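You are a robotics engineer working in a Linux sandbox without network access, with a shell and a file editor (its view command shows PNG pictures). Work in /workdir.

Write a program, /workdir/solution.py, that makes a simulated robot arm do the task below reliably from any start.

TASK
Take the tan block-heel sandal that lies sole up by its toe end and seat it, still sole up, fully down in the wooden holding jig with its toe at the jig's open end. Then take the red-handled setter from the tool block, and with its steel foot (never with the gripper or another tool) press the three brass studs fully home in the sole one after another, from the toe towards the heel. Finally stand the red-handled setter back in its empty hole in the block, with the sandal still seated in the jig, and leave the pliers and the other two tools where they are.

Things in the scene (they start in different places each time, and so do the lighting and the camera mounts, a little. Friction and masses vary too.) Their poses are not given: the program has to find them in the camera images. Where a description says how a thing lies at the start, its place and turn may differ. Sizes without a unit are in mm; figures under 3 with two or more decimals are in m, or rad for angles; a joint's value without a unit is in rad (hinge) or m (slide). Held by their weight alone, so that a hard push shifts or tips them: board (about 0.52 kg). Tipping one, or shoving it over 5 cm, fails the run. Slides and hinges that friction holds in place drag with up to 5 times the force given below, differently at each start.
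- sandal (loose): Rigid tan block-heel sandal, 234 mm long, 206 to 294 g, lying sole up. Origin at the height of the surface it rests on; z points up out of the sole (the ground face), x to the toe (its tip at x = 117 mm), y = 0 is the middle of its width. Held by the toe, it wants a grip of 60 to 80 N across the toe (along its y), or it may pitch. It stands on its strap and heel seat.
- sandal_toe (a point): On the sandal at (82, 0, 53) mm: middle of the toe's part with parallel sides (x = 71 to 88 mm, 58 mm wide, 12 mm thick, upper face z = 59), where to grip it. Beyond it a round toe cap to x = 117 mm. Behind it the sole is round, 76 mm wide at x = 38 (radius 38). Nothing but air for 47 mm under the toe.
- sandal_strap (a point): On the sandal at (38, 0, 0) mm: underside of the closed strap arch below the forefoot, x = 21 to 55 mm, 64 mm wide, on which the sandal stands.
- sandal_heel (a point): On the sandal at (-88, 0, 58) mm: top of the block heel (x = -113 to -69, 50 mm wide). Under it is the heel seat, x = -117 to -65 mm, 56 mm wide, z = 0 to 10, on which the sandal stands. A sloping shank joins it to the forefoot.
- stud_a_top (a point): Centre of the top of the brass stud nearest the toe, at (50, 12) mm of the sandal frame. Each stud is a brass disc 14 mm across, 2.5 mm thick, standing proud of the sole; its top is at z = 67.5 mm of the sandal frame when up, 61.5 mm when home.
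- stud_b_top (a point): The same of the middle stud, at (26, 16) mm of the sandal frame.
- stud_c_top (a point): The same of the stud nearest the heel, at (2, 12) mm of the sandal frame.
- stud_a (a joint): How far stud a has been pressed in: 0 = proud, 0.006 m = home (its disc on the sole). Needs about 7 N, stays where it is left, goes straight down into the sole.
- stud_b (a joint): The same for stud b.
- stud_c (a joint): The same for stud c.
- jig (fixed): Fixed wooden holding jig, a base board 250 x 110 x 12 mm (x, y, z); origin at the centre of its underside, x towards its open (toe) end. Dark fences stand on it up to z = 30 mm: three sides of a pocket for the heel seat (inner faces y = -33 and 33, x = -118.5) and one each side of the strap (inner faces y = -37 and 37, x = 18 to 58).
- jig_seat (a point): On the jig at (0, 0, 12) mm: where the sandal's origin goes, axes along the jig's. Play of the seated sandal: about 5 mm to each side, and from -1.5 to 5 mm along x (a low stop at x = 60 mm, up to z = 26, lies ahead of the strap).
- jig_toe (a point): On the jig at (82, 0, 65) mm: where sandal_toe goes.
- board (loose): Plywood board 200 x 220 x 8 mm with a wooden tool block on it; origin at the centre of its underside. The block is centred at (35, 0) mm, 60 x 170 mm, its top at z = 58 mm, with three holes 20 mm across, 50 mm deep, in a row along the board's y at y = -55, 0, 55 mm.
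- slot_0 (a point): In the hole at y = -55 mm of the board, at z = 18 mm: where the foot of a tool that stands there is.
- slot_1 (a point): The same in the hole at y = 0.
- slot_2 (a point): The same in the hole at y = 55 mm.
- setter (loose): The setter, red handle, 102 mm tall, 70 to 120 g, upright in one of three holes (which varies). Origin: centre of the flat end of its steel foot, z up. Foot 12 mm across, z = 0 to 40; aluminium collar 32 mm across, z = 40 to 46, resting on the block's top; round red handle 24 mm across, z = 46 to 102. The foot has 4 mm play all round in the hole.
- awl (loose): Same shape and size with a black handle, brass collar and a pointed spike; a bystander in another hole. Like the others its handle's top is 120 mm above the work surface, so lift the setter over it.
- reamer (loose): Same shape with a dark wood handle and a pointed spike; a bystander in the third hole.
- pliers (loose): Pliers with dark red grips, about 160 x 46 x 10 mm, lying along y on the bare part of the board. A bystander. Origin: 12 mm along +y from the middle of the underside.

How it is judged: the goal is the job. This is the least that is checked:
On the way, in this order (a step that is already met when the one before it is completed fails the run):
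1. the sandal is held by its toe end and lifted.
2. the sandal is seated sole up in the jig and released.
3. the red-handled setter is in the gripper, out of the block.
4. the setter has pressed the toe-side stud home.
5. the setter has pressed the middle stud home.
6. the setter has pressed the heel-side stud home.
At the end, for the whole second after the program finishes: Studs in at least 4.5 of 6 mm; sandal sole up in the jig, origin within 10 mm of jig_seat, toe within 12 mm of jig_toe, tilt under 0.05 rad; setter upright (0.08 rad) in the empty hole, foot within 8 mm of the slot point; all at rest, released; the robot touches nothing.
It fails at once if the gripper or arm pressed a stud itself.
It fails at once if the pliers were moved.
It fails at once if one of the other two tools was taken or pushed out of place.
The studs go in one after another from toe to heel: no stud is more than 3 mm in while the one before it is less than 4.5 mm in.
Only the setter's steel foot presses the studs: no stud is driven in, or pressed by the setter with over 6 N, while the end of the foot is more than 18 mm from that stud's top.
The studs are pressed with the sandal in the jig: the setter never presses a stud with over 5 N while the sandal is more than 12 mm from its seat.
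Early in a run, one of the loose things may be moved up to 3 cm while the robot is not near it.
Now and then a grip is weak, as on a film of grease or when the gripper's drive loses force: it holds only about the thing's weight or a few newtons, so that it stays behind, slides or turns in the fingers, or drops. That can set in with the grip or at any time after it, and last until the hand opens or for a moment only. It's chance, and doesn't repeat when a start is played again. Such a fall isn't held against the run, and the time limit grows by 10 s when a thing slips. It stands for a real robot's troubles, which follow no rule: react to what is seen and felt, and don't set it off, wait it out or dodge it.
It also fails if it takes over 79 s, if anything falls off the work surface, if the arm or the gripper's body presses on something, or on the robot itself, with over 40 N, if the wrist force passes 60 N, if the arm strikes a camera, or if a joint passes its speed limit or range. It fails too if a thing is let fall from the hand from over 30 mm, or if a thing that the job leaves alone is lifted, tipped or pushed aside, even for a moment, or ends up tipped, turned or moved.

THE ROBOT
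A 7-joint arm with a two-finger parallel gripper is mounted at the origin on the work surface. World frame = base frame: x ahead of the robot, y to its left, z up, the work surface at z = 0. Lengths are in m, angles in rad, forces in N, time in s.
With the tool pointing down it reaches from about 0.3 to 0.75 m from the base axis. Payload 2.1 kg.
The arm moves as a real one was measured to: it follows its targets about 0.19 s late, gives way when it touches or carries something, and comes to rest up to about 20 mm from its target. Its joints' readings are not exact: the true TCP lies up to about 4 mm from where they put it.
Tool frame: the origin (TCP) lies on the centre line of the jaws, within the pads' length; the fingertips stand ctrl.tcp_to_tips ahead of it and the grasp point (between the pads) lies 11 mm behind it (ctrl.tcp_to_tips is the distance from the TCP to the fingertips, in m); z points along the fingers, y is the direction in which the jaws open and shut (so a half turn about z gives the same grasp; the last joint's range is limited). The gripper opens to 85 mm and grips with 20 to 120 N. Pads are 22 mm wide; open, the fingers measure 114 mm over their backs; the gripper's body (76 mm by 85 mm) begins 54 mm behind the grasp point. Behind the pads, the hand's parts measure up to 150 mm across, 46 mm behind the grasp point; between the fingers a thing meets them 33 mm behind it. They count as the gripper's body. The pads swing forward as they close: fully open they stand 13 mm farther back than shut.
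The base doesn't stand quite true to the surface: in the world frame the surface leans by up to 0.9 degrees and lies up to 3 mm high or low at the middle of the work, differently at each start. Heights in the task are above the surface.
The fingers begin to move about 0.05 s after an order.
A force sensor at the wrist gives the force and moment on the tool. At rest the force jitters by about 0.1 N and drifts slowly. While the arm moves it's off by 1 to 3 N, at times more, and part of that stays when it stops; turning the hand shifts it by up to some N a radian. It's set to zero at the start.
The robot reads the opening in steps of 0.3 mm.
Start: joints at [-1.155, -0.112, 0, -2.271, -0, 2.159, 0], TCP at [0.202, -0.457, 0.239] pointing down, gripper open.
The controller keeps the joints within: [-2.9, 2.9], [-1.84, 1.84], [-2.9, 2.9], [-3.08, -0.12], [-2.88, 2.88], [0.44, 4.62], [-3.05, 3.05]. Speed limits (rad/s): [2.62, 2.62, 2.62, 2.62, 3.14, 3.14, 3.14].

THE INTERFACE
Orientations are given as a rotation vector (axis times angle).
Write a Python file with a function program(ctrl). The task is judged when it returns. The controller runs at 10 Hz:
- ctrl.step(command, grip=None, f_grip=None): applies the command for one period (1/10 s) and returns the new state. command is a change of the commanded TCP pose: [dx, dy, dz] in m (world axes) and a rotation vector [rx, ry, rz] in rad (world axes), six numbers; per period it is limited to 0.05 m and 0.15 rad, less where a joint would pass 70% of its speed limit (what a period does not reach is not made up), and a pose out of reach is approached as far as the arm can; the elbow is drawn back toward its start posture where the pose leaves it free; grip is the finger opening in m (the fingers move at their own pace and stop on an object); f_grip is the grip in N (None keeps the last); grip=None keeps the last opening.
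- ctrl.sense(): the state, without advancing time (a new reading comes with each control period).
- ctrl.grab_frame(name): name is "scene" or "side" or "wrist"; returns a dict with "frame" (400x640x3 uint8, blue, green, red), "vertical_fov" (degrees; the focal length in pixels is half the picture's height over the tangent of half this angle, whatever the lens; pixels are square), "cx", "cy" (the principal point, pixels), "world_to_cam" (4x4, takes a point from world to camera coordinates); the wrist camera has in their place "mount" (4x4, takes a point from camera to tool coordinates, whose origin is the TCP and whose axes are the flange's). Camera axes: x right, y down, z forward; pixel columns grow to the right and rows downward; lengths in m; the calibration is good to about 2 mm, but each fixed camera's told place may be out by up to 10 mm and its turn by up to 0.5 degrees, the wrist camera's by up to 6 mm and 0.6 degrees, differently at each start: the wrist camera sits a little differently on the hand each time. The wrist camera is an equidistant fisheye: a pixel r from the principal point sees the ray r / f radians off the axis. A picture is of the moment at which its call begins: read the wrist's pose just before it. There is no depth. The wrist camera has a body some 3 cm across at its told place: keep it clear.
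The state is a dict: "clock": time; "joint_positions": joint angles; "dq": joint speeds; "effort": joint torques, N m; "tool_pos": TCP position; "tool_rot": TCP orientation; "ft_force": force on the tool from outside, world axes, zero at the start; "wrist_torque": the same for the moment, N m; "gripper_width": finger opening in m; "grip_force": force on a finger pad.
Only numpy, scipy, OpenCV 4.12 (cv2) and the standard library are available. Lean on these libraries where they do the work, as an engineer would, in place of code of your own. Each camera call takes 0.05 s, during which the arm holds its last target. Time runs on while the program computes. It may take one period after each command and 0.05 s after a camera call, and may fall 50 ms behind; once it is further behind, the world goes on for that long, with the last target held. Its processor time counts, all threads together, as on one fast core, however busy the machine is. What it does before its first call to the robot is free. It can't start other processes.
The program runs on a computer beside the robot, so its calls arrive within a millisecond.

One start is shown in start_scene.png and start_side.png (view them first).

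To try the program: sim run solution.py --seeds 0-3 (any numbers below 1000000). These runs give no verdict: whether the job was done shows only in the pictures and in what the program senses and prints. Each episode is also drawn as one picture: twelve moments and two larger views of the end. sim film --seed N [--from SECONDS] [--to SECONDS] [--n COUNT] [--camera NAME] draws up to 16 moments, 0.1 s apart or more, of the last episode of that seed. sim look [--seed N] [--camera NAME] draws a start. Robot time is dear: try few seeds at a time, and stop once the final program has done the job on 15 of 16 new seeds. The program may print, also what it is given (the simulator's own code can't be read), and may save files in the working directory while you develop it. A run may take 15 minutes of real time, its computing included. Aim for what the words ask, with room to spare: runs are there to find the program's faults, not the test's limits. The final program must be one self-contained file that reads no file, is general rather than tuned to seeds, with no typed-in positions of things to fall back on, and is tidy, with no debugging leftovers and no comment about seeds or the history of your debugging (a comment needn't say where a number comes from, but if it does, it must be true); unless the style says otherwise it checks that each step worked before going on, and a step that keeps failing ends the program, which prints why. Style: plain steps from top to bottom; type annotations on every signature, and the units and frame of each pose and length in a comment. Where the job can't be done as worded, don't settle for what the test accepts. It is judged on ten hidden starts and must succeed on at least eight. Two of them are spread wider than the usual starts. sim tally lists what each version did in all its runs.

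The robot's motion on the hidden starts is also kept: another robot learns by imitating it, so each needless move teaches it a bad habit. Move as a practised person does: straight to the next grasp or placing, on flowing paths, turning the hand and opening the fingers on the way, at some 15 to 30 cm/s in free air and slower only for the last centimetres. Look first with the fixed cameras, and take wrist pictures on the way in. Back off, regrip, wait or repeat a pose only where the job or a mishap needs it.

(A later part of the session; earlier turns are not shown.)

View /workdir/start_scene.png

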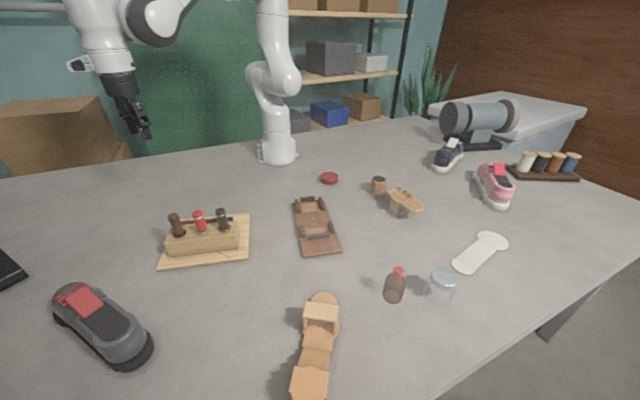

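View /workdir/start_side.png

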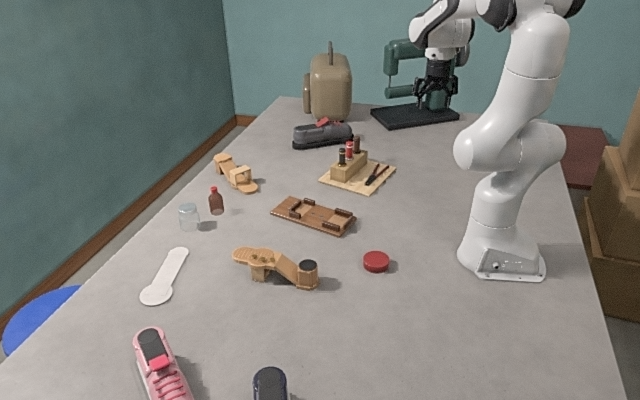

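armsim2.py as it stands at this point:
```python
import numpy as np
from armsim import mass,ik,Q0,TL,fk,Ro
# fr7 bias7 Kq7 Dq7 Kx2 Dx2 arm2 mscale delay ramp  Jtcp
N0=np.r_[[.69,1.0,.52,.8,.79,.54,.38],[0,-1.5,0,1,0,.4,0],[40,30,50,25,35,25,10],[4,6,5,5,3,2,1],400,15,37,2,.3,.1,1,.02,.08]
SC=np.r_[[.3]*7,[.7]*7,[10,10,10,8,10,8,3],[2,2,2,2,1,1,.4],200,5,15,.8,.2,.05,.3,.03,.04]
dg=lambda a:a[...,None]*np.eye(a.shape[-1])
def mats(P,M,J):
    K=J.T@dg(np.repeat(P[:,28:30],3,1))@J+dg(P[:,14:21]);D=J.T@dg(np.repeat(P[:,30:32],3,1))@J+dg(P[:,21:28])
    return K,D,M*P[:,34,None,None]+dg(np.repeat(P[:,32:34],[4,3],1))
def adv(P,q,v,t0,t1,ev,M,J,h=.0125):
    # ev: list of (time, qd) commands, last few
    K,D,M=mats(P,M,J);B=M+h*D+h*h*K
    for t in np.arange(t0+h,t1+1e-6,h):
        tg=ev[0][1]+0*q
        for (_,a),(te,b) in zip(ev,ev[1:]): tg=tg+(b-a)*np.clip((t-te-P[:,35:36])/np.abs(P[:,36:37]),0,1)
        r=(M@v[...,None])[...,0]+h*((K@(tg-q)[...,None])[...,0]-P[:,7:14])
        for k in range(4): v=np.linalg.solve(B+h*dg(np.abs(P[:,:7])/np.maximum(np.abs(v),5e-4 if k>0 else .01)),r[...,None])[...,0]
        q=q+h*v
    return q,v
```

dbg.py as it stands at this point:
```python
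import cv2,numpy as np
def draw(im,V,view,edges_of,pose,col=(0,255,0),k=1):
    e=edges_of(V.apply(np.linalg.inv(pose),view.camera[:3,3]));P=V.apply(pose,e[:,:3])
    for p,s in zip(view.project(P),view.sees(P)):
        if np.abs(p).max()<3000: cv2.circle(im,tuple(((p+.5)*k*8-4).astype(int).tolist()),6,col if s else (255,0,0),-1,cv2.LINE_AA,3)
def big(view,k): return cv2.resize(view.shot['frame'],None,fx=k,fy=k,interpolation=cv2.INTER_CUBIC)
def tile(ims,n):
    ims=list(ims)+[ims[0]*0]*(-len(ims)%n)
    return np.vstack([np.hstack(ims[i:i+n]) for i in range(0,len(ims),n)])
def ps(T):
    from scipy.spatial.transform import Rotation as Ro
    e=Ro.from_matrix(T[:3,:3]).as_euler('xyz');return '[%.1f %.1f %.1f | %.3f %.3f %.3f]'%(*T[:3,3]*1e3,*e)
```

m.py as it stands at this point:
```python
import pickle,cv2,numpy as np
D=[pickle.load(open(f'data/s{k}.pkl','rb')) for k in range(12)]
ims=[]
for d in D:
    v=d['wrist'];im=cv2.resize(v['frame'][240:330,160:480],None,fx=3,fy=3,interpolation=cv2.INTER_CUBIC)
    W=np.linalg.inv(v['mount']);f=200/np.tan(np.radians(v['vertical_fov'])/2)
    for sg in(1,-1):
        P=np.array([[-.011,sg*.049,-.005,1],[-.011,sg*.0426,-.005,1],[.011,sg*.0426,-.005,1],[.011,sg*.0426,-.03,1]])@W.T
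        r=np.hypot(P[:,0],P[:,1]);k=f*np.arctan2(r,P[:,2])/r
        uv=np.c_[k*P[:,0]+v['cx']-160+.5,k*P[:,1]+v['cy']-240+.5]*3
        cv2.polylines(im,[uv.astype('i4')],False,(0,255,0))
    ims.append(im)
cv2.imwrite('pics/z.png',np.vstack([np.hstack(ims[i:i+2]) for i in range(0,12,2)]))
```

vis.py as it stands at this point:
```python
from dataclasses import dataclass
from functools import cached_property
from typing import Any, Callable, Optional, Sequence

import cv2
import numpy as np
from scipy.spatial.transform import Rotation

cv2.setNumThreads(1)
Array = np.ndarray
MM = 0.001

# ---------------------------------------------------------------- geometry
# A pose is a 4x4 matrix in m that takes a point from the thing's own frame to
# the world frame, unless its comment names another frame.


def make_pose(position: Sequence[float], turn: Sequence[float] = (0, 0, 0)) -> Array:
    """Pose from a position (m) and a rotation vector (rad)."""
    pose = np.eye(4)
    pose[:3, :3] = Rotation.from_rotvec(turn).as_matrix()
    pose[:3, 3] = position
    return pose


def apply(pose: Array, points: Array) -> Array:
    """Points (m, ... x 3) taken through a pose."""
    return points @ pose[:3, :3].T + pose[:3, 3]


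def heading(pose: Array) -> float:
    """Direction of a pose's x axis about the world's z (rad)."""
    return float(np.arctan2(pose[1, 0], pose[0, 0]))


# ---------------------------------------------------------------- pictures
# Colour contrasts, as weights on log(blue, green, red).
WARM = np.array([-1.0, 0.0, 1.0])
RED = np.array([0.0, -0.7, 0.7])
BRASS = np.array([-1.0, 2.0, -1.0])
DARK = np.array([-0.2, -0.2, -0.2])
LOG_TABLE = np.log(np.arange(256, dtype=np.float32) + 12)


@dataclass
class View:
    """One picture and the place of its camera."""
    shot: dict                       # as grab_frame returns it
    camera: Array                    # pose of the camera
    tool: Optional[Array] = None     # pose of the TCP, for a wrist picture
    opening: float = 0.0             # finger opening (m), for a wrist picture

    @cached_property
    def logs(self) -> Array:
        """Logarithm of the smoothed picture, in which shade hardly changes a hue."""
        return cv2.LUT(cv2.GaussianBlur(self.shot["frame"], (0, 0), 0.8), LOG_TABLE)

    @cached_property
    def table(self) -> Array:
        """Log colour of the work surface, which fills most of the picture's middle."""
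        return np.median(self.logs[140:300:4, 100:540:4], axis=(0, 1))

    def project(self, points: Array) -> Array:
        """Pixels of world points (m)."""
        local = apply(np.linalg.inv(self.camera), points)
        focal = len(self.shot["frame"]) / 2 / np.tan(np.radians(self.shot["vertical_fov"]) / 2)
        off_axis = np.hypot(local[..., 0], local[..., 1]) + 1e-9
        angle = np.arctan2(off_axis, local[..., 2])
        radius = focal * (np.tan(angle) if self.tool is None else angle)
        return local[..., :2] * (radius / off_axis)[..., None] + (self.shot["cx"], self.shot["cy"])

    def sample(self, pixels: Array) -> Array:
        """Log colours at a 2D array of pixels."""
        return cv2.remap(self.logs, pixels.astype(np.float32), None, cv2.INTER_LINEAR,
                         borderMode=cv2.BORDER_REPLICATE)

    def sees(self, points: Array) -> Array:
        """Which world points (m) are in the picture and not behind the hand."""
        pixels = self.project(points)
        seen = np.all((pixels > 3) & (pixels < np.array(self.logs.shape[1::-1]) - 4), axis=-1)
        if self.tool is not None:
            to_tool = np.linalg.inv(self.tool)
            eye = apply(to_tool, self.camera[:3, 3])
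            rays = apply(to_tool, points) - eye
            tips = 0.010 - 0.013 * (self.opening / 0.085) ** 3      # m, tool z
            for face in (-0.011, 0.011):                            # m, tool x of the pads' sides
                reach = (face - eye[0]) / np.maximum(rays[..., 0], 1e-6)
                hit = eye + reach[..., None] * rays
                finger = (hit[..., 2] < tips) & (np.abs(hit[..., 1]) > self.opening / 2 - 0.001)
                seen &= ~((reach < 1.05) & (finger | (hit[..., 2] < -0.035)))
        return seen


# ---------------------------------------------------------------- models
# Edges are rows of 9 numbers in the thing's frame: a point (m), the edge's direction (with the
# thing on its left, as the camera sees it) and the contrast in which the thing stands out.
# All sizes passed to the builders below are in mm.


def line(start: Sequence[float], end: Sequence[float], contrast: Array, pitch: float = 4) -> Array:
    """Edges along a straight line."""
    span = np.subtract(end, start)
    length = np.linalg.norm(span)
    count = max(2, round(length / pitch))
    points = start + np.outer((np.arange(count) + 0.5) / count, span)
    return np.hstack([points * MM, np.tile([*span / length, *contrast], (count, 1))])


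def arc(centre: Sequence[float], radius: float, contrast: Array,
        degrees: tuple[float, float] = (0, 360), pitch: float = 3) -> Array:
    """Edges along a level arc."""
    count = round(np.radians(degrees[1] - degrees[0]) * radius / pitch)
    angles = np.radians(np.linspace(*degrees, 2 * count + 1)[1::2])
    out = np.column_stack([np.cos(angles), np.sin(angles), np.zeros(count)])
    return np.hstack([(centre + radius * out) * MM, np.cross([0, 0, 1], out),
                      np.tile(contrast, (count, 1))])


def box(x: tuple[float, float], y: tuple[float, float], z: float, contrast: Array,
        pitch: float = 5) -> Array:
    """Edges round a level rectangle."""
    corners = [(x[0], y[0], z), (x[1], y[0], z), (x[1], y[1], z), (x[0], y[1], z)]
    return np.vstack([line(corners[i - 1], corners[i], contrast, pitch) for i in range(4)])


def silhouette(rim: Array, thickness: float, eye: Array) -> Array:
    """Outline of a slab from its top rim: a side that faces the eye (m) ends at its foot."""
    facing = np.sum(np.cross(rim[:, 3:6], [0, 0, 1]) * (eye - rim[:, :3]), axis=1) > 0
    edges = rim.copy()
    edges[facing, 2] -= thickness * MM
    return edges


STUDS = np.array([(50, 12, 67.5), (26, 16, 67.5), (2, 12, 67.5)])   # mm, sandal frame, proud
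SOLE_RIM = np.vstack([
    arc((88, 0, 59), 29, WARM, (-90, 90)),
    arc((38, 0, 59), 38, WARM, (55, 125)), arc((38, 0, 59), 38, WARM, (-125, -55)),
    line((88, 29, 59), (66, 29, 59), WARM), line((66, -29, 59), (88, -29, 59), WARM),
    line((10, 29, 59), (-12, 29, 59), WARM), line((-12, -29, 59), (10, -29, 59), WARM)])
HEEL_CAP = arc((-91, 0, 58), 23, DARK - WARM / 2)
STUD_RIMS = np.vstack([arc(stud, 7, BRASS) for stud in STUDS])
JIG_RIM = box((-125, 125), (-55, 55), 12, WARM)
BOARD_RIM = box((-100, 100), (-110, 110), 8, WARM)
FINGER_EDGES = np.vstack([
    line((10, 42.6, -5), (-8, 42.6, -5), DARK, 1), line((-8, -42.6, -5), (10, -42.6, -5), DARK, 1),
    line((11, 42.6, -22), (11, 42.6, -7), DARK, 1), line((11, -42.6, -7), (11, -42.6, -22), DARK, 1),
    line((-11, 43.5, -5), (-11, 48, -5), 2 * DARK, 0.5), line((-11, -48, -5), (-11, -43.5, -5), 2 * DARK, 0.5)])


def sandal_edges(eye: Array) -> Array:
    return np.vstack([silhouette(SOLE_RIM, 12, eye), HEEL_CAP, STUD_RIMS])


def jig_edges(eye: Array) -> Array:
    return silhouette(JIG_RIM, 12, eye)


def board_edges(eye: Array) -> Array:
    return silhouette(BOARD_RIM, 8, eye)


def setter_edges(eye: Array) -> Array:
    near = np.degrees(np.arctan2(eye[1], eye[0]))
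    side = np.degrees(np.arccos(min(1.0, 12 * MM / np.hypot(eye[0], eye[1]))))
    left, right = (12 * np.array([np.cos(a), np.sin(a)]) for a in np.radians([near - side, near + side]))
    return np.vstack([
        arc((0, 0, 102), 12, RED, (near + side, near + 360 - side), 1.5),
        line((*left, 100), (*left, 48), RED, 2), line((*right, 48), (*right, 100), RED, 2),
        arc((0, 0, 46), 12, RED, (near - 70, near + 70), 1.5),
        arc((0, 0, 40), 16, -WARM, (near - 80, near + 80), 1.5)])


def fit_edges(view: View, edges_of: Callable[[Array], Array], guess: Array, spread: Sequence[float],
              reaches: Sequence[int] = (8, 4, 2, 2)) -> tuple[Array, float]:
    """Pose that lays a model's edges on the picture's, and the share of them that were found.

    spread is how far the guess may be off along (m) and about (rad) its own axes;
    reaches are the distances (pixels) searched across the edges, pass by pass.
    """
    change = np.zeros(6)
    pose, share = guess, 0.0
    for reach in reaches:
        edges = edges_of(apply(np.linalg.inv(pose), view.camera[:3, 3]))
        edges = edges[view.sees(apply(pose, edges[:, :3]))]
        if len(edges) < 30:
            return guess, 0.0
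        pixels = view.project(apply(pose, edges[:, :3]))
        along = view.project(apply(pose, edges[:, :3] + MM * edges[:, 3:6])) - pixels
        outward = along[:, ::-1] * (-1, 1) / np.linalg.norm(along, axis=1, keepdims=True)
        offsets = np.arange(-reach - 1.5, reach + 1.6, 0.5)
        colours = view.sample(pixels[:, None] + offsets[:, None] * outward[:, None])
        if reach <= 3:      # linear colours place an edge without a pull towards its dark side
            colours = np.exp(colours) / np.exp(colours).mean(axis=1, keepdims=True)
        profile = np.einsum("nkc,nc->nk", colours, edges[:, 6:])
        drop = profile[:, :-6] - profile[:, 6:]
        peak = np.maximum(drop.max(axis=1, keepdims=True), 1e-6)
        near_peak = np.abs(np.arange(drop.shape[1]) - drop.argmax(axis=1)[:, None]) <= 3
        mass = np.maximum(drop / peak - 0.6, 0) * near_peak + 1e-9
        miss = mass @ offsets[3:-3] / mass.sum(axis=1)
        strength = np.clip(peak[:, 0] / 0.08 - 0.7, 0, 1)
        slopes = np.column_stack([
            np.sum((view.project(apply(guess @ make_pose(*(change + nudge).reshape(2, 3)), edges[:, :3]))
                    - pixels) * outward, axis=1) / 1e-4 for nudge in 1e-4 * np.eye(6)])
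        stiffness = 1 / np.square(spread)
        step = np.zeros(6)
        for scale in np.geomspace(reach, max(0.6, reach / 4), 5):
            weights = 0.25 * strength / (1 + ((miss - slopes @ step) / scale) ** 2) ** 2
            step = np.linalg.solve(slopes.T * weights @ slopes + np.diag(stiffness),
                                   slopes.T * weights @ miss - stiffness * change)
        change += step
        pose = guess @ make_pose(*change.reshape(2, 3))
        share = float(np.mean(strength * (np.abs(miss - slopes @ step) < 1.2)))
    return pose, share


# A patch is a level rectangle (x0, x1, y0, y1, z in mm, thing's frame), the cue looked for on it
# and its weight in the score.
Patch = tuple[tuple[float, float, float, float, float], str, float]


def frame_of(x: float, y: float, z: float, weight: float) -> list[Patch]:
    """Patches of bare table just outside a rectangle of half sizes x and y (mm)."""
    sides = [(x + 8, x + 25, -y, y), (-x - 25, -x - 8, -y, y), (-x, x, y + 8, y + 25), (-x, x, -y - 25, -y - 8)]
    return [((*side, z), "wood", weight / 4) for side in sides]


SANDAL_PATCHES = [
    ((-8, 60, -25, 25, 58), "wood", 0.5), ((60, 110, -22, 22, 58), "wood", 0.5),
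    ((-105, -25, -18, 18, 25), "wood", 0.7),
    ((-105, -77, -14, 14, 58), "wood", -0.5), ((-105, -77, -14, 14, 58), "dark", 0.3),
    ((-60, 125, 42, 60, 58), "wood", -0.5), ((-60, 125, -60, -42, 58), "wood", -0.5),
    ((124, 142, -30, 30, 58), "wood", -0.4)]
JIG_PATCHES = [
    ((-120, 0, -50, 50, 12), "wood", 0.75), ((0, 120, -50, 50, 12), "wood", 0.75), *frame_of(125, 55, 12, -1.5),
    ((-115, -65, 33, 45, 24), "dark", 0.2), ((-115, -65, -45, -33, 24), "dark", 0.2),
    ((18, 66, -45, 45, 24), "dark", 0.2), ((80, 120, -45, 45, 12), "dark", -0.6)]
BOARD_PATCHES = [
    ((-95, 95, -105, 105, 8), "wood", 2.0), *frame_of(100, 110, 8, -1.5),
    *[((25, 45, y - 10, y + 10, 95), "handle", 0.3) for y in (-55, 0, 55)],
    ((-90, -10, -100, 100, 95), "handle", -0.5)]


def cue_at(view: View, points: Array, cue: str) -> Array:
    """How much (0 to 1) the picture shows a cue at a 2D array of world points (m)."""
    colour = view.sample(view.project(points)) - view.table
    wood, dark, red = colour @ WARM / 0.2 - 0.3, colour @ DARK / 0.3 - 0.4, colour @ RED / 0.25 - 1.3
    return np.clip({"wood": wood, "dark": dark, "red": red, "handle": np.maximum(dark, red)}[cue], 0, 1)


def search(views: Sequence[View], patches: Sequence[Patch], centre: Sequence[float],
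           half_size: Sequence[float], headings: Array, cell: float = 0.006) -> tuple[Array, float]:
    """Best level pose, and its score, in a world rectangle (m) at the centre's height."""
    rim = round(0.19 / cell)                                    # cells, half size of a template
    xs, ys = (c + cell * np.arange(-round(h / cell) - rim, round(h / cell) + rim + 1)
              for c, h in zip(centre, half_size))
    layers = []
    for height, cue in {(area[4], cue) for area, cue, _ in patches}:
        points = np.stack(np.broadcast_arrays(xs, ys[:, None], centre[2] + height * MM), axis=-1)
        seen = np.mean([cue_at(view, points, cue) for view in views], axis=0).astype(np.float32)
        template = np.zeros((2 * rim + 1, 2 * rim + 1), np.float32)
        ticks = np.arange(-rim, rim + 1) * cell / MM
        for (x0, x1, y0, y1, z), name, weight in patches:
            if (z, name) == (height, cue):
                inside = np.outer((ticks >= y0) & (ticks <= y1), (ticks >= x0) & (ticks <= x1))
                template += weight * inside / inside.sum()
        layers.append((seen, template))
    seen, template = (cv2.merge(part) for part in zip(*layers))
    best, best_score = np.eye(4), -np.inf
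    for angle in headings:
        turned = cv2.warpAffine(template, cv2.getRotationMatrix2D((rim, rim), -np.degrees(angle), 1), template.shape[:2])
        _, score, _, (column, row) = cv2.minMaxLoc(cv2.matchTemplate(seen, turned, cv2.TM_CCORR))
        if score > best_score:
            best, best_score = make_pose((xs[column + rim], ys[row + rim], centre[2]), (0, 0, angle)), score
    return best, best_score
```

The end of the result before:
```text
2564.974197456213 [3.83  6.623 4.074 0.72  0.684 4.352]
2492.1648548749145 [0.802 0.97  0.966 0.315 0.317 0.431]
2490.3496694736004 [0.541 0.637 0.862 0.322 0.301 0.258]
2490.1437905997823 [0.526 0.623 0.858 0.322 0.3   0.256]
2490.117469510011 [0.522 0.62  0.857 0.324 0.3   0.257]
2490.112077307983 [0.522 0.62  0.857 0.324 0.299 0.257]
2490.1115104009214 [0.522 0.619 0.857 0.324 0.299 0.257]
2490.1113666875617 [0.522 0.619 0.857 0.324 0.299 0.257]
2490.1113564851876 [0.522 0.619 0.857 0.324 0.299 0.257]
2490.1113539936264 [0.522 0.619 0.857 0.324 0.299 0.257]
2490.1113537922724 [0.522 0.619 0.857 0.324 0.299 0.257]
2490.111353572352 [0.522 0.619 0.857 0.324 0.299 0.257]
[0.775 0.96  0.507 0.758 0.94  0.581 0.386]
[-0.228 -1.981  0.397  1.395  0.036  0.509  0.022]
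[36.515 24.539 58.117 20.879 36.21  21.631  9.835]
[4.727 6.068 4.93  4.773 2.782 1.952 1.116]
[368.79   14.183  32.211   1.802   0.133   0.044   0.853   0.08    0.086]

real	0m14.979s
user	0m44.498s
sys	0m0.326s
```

```bash
cd /workdir; cat > tune2.py <<'E'
import numpy as np,sys
from armsim2 import *
from multiprocessing import Pool
np.set_printoptions(precision=1,suppress=True,linewidth=200)
P2=np.load('P2.npy')
def Rm(v): return (Ro.from_rotvec([v[3],v[4],0])*Ro.from_euler('z',v[5])*Ro.from_euler('x',np.pi))
def S(time,duration):
    ramp=min(.6,duration/2);o=0
    for sg,x in((1,time/ramp),(-1,(time-duration+ramp)/ramp)):
        r=min(max(x,0),1);o+=sg*(r**3-r**4/2+max(x-1,0))
    return o*ramp/(duration-ramp)
v0=np.array([.2011,-.4555,.2355,0,0,-1.155])
st=[(.2,3.4,[.39,.7,0,0,0,1.2]),(2.6,1.4,[0,0,-.16,0,0,0]),(3.5,.9,[0,0,-.03,0,0,0]),(3.4,.7,[.004,-.003,0,0,0,.03]),
(5,.8,[0,0,.055,0,0,0]),(5.4,1.7,[.0,-.3,0,0,0,-.4]),(6.8,1.3,[0,0,-.045,0,0,0]),
(9,1.1,[0,0,.13,0,0,0]),(9.4,1.8,[-.1,-.25,0,0,0,-1.3]),(10.7,1.4,[0,0,-.1,0,0,0]),
(13,1.2,[0,0,.13,0,0,0]),(13.7,1.6,[.08,.25,0,0,0,0]),(14.9,1.2,[0,0,-.06,0,0,0]),
(17,.5,[0,0,.012,0,0,0]),(17.2,.7,[-.024,.004,0,0,0,0]),(17.7,.5,[0,0,-.012,0,0,0])]
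st=[(a,b,np.array(c)) for a,b,c in st]
ends=[4.1,4.5,7.5,8.1,11.7,12.2,15.7,16.1,18.2]
looks=[18,21,25,28,31,34,37,56,60,64,68,96,106,109,112,115,138,144,148,151,154,179]
def run(a,P=P2,full=False):
    kp,ki,kv,lead,acc,ff,kd,ke,w0,hold,dfr=a
    ref=lambda t:v0+sum(S(t-a,d)*x for a,d,x in st)
    P=P[None];q=np.array([[-1.155,-0.1071,0,-2.2742,0,2.1585,0]]);vq=q*0;ev=[(-1,Q0)]*3;trim=np.zeros(6);E=[];T=[];t=0;clock=0;Vs=[];TT=[]
    while t<19:
        p,R,J=fk(q[0],TL);r=ref(t);e=np.r_[r[:3]-p,(Rm(r)*Ro.from_matrix(R).inv()).as_rotvec()];E.append(e);T.append(t);Vs.append(J@vq[0])
        ev_=(ref(t+.05)-ref(t-.05))/.1-J@vq[0]
        Jf=fk(q[0],.107)[2];M=mass(q[0])
        if round(t*10) in looks and round(t*10) not in TT:
            TT.append(round(t*10));q,vq=adv(P,q,vq,clock,clock+.05,ev,M,Jf);clock+=.05;t+=hold*.05
        trim+=ki*e
        K,D,Mm=[x[0] for x in mats(P2[None],M,Jf)]
        Ji=np.linalg.pinv(J);b,c,f=ref(t+lead-.1),ref(t+lead),ref(t+lead+.1);w=Ji@(f-b)/.2
        wf=Ji@(ref(t+lead+dfr+.05)-ref(t+lead+dfr-.05))/.1
        c=c+trim+kp*e+kv*ev_+acc*(f-2*c+b)*[1,1,1,.3,.3,.3]+J@np.linalg.solve(K,kd*D@w+ff*P2[:7]*np.tanh((wf+ke*Ji@e)/w0))
        ev=ev[-3:]+[(clock,ik(ev[-1][1],c[:3],Rm(c).as_matrix(),.07))]
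        q,vq=adv(P,q,vq,clock,clock+.1,ev,M,Jf);clock+=.1;t+=.1
    E=np.array(E)*1e3;idx=np.searchsorted(T,ends);w=np.concatenate([E[i-1:i+3] for i in idx])
    if full:return T,E
    return np.sqrt((w**2).mean(0)),np.abs(w).max(0),np.abs(E[10:]).max(0),np.abs(np.diff(Vs,2,axis=0)).mean(0)[:3].sum()*100
Pa=P2.copy();Pa[:7]*=1.3;Pa[7:14]*=1.5;Pa[35]-=.02
Pb=P2.copy();Pb[:7]*=.7;Pb[34]*=1.15;Pb[35]+=.015;Pb[7:14]*=-.5
def cost(a):
    R=[run(a,P) for P in(Pa,Pb)];return sum(r[0]@[1,1,1,.15,.15,.2]+.1*r[2][:3].sum()+.3*r[3] for r in R),R
if __name__=='__main__':
  rng=np.random.default_rng(0);pool=Pool(4)
  mu=np.array([.25,.15,.03,.14,1.0,.8,.9,3,.015,.5,0]);sd=np.array([.2,.08,.04,.03,.5,.2,.12,2,.006,.5,.03]);lo=[-.3,0,-.1,.05,0,0,0,0,.004,0,-.1];hi=[2,1,1,1,3,1.3,1.3,10,1,1,.1]
  for it in range(9):
    A=np.clip(mu+sd*rng.normal(size=(36,len(mu))),lo,hi);R=pool.map(cost,A);o=np.argsort([r[0] for r in R]);mu=A[o[:7]].mean(0);sd=.6*sd+.4*A[o[:7]].std(0)*1.2
    print('%.2f'%R[o[0]][0],mu.round(3).tolist(),flush=True)
  for r in cost(mu)[1]+[run(mu)]:print(*r)
E
time OMP_NUM_THREADS=1 python3 tune2.py
```

```text
16.60 [0.243, 0.186, 0.048, 0.16, 1.008, 0.9, 0.968, 3.415, 0.015, 0.332, -0.003]
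15.59 [0.245, 0.211, 0.067, 0.16, 1.358, 0.901, 0.954, 4.4, 0.017, 0.374, -0.002]
13.86 [0.302, 0.259, 0.066, 0.162, 1.291, 0.888, 1.05, 3.701, 0.018, 0.332, 0.001]
13.51 [0.379, 0.25, 0.077, 0.165, 1.119, 0.832, 1.041, 3.77, 0.016, 0.554, 0.021]
13.28 [0.419, 0.25, 0.062, 0.162, 1.373, 0.807, 1.09, 4.391, 0.018, 0.665, 0.009]
14.18 [0.401, 0.234, 0.073, 0.167, 1.588, 0.814, 1.059, 4.222, 0.018, 0.685, 0.003]
13.88 [0.398, 0.268, 0.072, 0.162, 1.471, 0.761, 1.054, 4.694, 0.018, 0.546, 0.003]
13.56 [0.383, 0.284, 0.075, 0.174, 1.376, 0.781, 1.033, 3.775, 0.018, 0.657, -0.0]
13.81 [0.462, 0.286, 0.065, 0.178, 1.417, 0.795, 1.013, 4.257, 0.02, 0.535, 0.005]
[0.6 0.9 1.5 2.8 2.3 2.5] [1.6 2.  3.7 7.4 5.4 9.1] [ 5.2  9.5  4.8 15.8  9.4 15.7] 3.3703452418318527
[0.7 1.3 0.6 2.8 2.1 1.6] [ 1.5  3.8  1.7 11.6  4.9  4.4] [ 4.3  5.   6.2 18.3 11.8  9.6] 3.125020572908653
[0.6 1.  0.9 2.5 1.9 1.5] [1.8 2.7 2.1 9.4 4.5 5.1] [ 4.8  6.2  3.5 14.6  8.9  9.2] 3.3405239246779344

real	5m2.346s
user	18m29.477s
sys	0m0.274s
```

```bash
cd /workdir; cat > m.py <<'E'
import pickle,vis as V
from vis import *
from dbg import *
G=pickle.load(open('log/r0.pkl','rb'));ims=[]
B=make_pose((.3904,-.3767,.001),(0,0,-.527))@make_pose((.035,-.055,.018))
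for i in(23,24,25,28,35,37):
    c,shot,cam,tool,op=G['f'][i];v=View(shot,cam,tool,op);im=big(v,7)
    if i<26:draw(im,V,v,setter_edges,B,k=7);u=v.project(apply(B,np.array([0,0,.07])))
    else:u=(310,290)
    x,y=int(u[0]*7),int(u[1]*7);ims.append(im[y-500:y+400,x-300:x+300])
cv2.imwrite('pics/z.png',tile(ims,3))
v=View(*G['f'][35][1:]);l=v.logs
cv2.imwrite('pics/w.png',tile([cv2.resize(np.clip((l-v.table)@c*g+80,0,255).astype('u1')[90:330,130:430],None,fx=3,fy=3) for c,g in((WARM,200),(RED,400),(BRASS,300),(-DARK,400))],2))
E
python3 m.py
```

View /workdir/pics/z.png

View /workdir/pics/w.png

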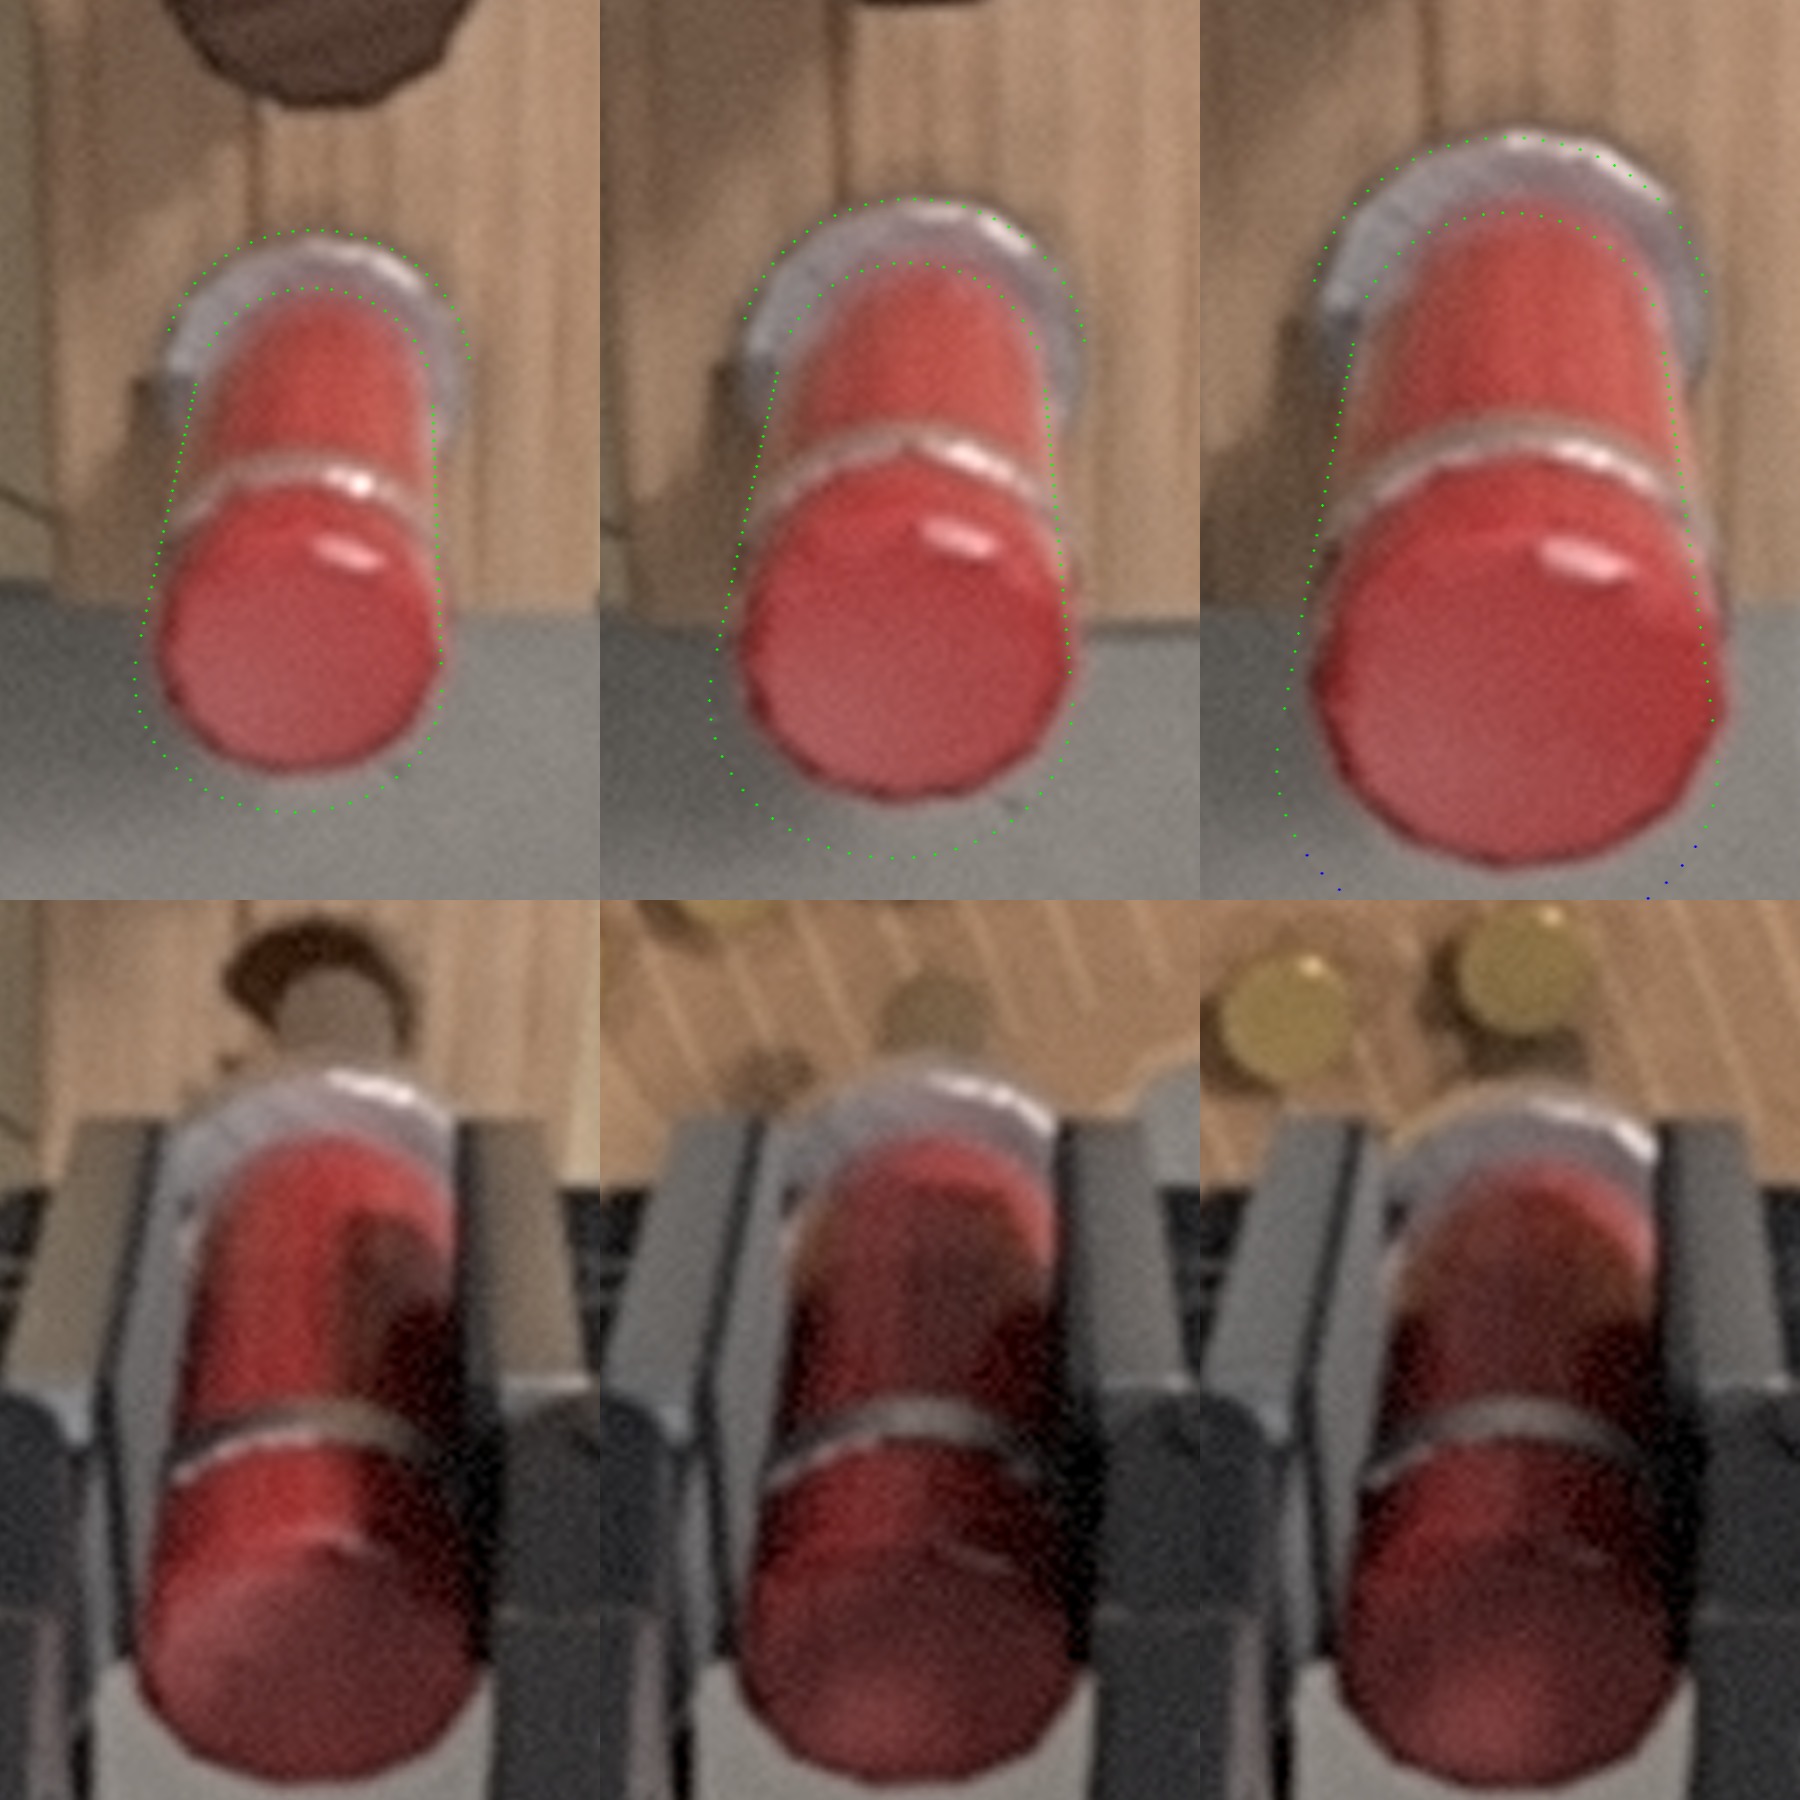

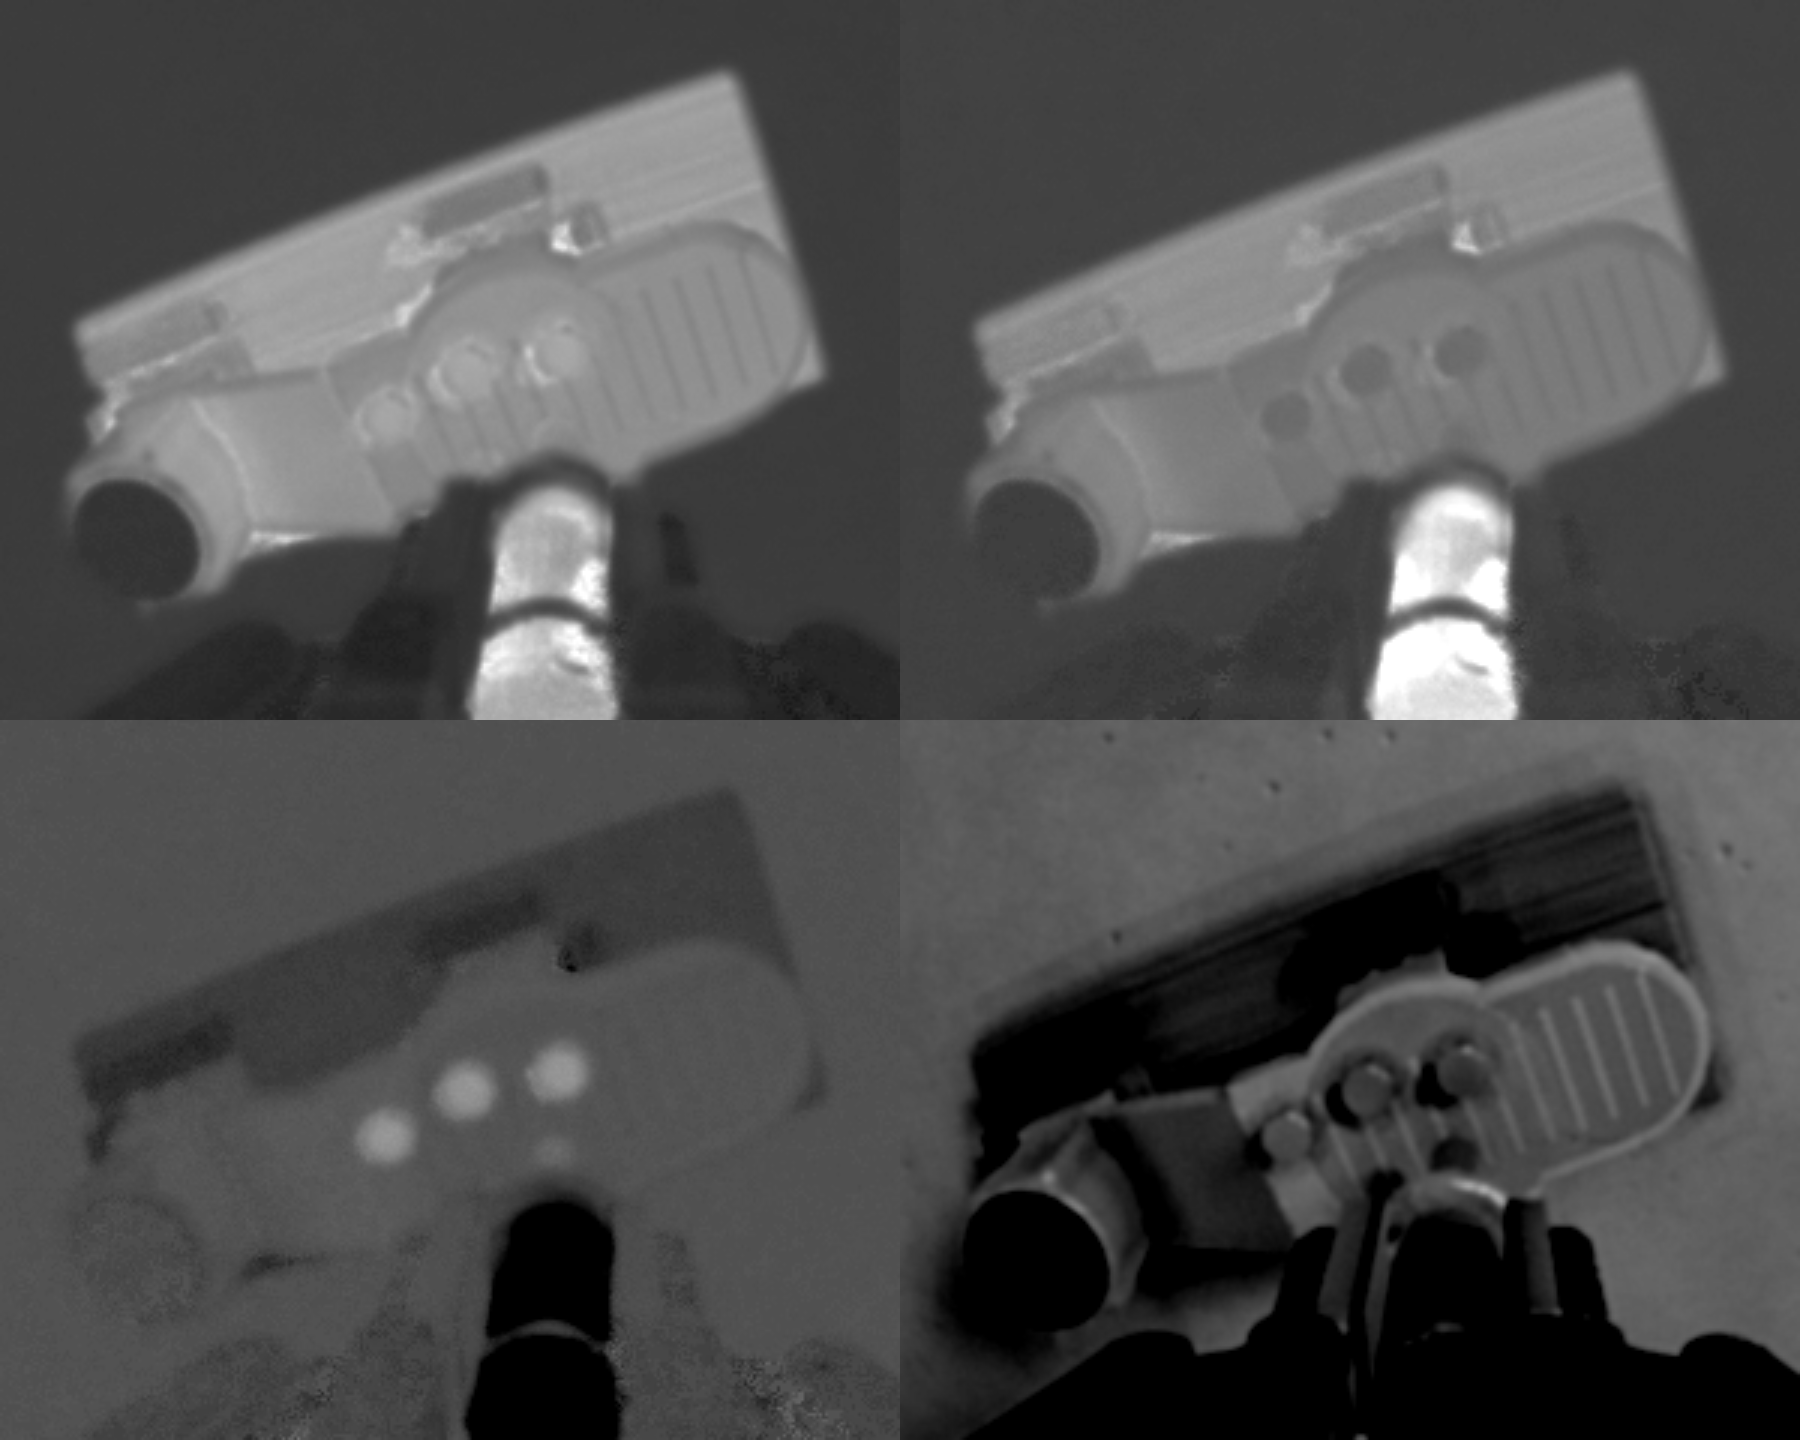

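```bash
cd /workdir; python3 - <<'E'
s=open('vis.py').read()
s=s.replace('''    return pose, share


# A patch''','''    global LAST;LAST=(edges,miss-slopes@step,peak[:,0])
    return pose, share


# A patch''')
open('vis.py','w').write(s)
E
cat > m.py <<'E'
import pickle,vis as V
from vis import *
from dbg import *
np.set_printoptions(precision=1,suppress=True,linewidth=220)
G=pickle.load(open('log/r0.pkl','rb'))
fits={(i,n):p for i,n,g,p,sh,e in G['fit']}
def rep(i,n,fn=None,sp=(.01,.01,.005,.01,.01,.1),st=1):
    v=View(*G['f'][i][1:]);p,sh=fit_edges(v,fn or getattr(V,n),fits[i,n],sp,(6,4,3,3));e,m,pk=V.LAST
    print(i,n,ps(p),'%.2f'%sh);print(' miss',m[::st]);print(' peak',(pk[::st]*100).astype(int))
rep(23,'board_edges',st=4);rep(21,'board_edges',st=4)
rep(9,'sandal_edges',st=2)
SR=SOLE_RIM.copy();SR[:,6:]=.5*WARM+2.5*BRASS
fn=lambda eye:np.vstack([silhouette(SR,12,eye),HEEL_CAP,silhouette(STUD_RIMS,2.5,eye)])
for i in(9,19,34,35):rep(i,'sandal_edges',fn,st=2)
rep(2,'<lambda>',lambda e:FINGER_EDGES,[.004]*3+[.002,.002,.02],2) if 0 else 0
E
python3 m.py
```

```text
23 board_edges [390.4 -376.7 2.2 | -0.003 -0.002 -0.527] 0.49
 miss [-2.1 -0.1  0.1  0.1 -0.  -0.2 -0.2  0.2 -0.2 -0.2  0.3 -0.6  0.4 -2.   0.6  0.4 -1.5 -1.9  0.   0.7  0.4  0.7 -0.5 -0.4  0.   0.3 -2.5  0.1 -2.4  0.6 -2.3  0.6  0.5  0.4  0.4 -0.2 -0.6]
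 peak [ 9 14 13 12 13 12 11 12 11 11 14  7 14  7  3 13  9  9  9  8  8  8  9  9 10  9  9  8  8  7  8  7  8  9  8  9 10]
21 board_edges [389.6 -377.1 4.4 | -0.003 0.002 -0.528] 0.50
 miss [-1.8 -0.2 -0.1 -0.1 -0.1  0.2  0.3 -0.2 -0.1 -0.4  0.2 -1.9 -0.1 -0.   0.2 -0.2 -1.8  0.2  2.6 -2.1 -0.2 -1.2  0.2  0.3 -0.2 -1.8 -2.1 -0.   0.3 -0.1 -0.1  0.3 -1.6 -0.1 -0.2 -0.   0.2  0.2 -0.2  0.1 -1.   0.3]
 peak [ 8 13 14 13 12 13 13 11 12 10 11  7  9 13  9  8 14  7  4 13 10  6  9  9  9  8  8  9  9 10  9  9  7  9 10  9  9  9 10  9 10 10]
9 sandal_edges [553.2 162.0 -0.6 | -0.001 -0.008 -0.862] 0.76
 miss [-0.5 -0.5 -0.6 -0.2 -0.1 -0.1  0.4 -0.  -0.4  0.4  0.5  0.1  0.5 -0.3  0.5  0.1 -0.2 -0.8  0.1 -0.2  0.1  0.6  0.2 -0.2  0.1 -0.3  0.3  0.8  1.3 -2.5  0.  -0.  -0.7  0.  -0.   0.1 -0.3  0.2  0.2 -2.6 -0.8 -1.1  1.4
 -0.3 -1.2 -0.4 -0.3 -0.6 -1.1  0.5 -0.3 -0.6  1.   1.2  0.4  0.3 -0.8  2.1 -0.5  1.1  0.5 -0.2 -0.1 -0.4  0.4]
 peak [17 18 17 17 17 17 17 16 16 16 15 16 14 15 14 15 15 12 13 14 14 14 15 16 14 16 14 15 15 12 14 14 14 17 18 18 15 14 14 15 17 16 10 10  9  9  9 10 11 12  8 11 10  9 11  8 10  8  9  9 11  8 10 10  9]
9 sandal_edges [553.3 161.9 -1.0 | -0.001 -0.007 -0.862] 0.51
 miss [-1.  -0.4 -0.2 -0.5  0.8  0.8  0.2 -0.3  0.1  0.5  1.7 -0.1  1.7 -0.7 -0.1  0.3 -0.6 -0.4  0.  -0.7 -0.6  1.6  0.3 -1.7 -2.  -0.2  0.   1.4  1.8 -0.1 -0.2 -0.2 -0.3 -0.3  1.1 -0.1  0.2  1.2 -0.8 -2.2 -0.2 -2.3  1.4
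 -0.4 -0.4 -1.6 -1.3 -0.2 -0.9  0.5 -0.5 -0.8  0.3  0.5  0.   0.5 -1.   2.  -0.8  1.2  0.7 -0.   0.1 -0.8  0.3]
 peak [10 11 12 12 11 10 14 11 11 11 11 12 10  8  8 10 10  9  9 12  9 10 11 12 11 12 13 11 11 11 10 10  8 12 11 13 11 10  9  9 15 10 10 10  9  9 10  9 10 12  9 11 10  9 11  8 10  8  9  9 12  8 10 10  9]
19 sandal_edges [497.2 -76.9 21.2 | -0.001 -0.003 -0.006] 0.13
 miss [ 2.5  4.3  2.6 -0.8 -0.2  0.9 -1.4 -1.8 -3.3  2.3  0.7  2.4 -0.8  1.8 -2.7  0.8  1.5 -0.2  0.7 -0.2 -0.   0.8  3.4  2.8  0.1  0.6 -3.2  1.5 -0.   2.9  2.8 -0.1  0.8 -3.9 -0.1  1.8 -1.8 -3.9 -3.1 -0.7 -0.1  0.8  4.8
  4.8 -1.4 -3.  -2.5 -3.6  1.5  3.9  4.   3.3  3.1 -1.4 -5.  -4.7 -0.8  4. ]
 peak [ 1  6  7  6  1  1  2  0  6  9  1  0  0  3  0  7 11 11 11 11 11 13  6  4 11  6  3  0  2  0 10  7 10  2 15 20  1  0  0  0 12  1  5  5  7  2  0  1  3  5  0  2  5  1  2  1  1  9]
34 sandal_edges [499.8 -76.4 12.0 | 0.001 0.000 -0.139] 0.28
 miss [-0.9 -0.6 -1.   1.1  3.1 -0.  -0.4 -0.3 -0.4  1.9 -2.4 -2.8  1.4 -1.4 -1.7  2.1 -0.1  2.7 -0.4 -1.9 -0.8 -1.1  2.3 -2.5 -2.6 -2.4  2.5 -1.3 -1.3 -2.4  1.5  2.1 -0.   1.1  2.8  2.8 -0.5  2.3 -0.6  0.3  2.6 -1.7 -2.9
 -2.8  1.  -0.   1.1  0.2  1.8 -0.1  0.8 -2.7  0.1  0.1  1.6 -1.3 -0.3 -0.6 -2.2  0.7 -0.4 -0.1]
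 peak [12 12  8 11 12 11 12 10 10 10  6  5  6  5  7  9  4  5  4  2  4  2  6 22 18 42 15 10 10  9 13  9  9 11  8  5 10 20 40 47  8  9  8  9  9 11 10  8  9  9 11 10  9  9 10  8  9  9  7  8  8 10]
35 sandal_edges [499.8 -75.2 10.0 | 0.002 0.002 -0.161] 0.22
 miss [-1.4 -2.3 -1.6  0.4  1.8  1.6 -1.3  0.2  0.3 -0.1 -2.2 -2.4 -2.2  0.6  2.5 -2.8 -2.6 -2.3 -1.8  0.2  0.5  2.7  2.6  3.1  3.2  0.1  0.1 -2.4 -1.  -0.4 -1.4 -0.  -0.9  0.9 -0.3  2.6 -2.   1.2 -0.9 -1.4  0.7  0.1 -1.2
  0.4  1.5 -0.4 -0.1 -0.8 -1.  -0.6 -0.2  0.8 -2.4 -2.2  0.1  2.2  2.7  0.4 -0.1 -0.9]
 peak [11  9 13 12  9 14 14 10 10  8  8  5  7  6  6 11  5  3  5  4  9 10  7  9  0  0  0 12  7  9 12 11 10 10  6  9  7 10  8  8  9  9 10 10 10  8  9 11  8  8  9 11  9  7  9  8  7 10  9 10]
```

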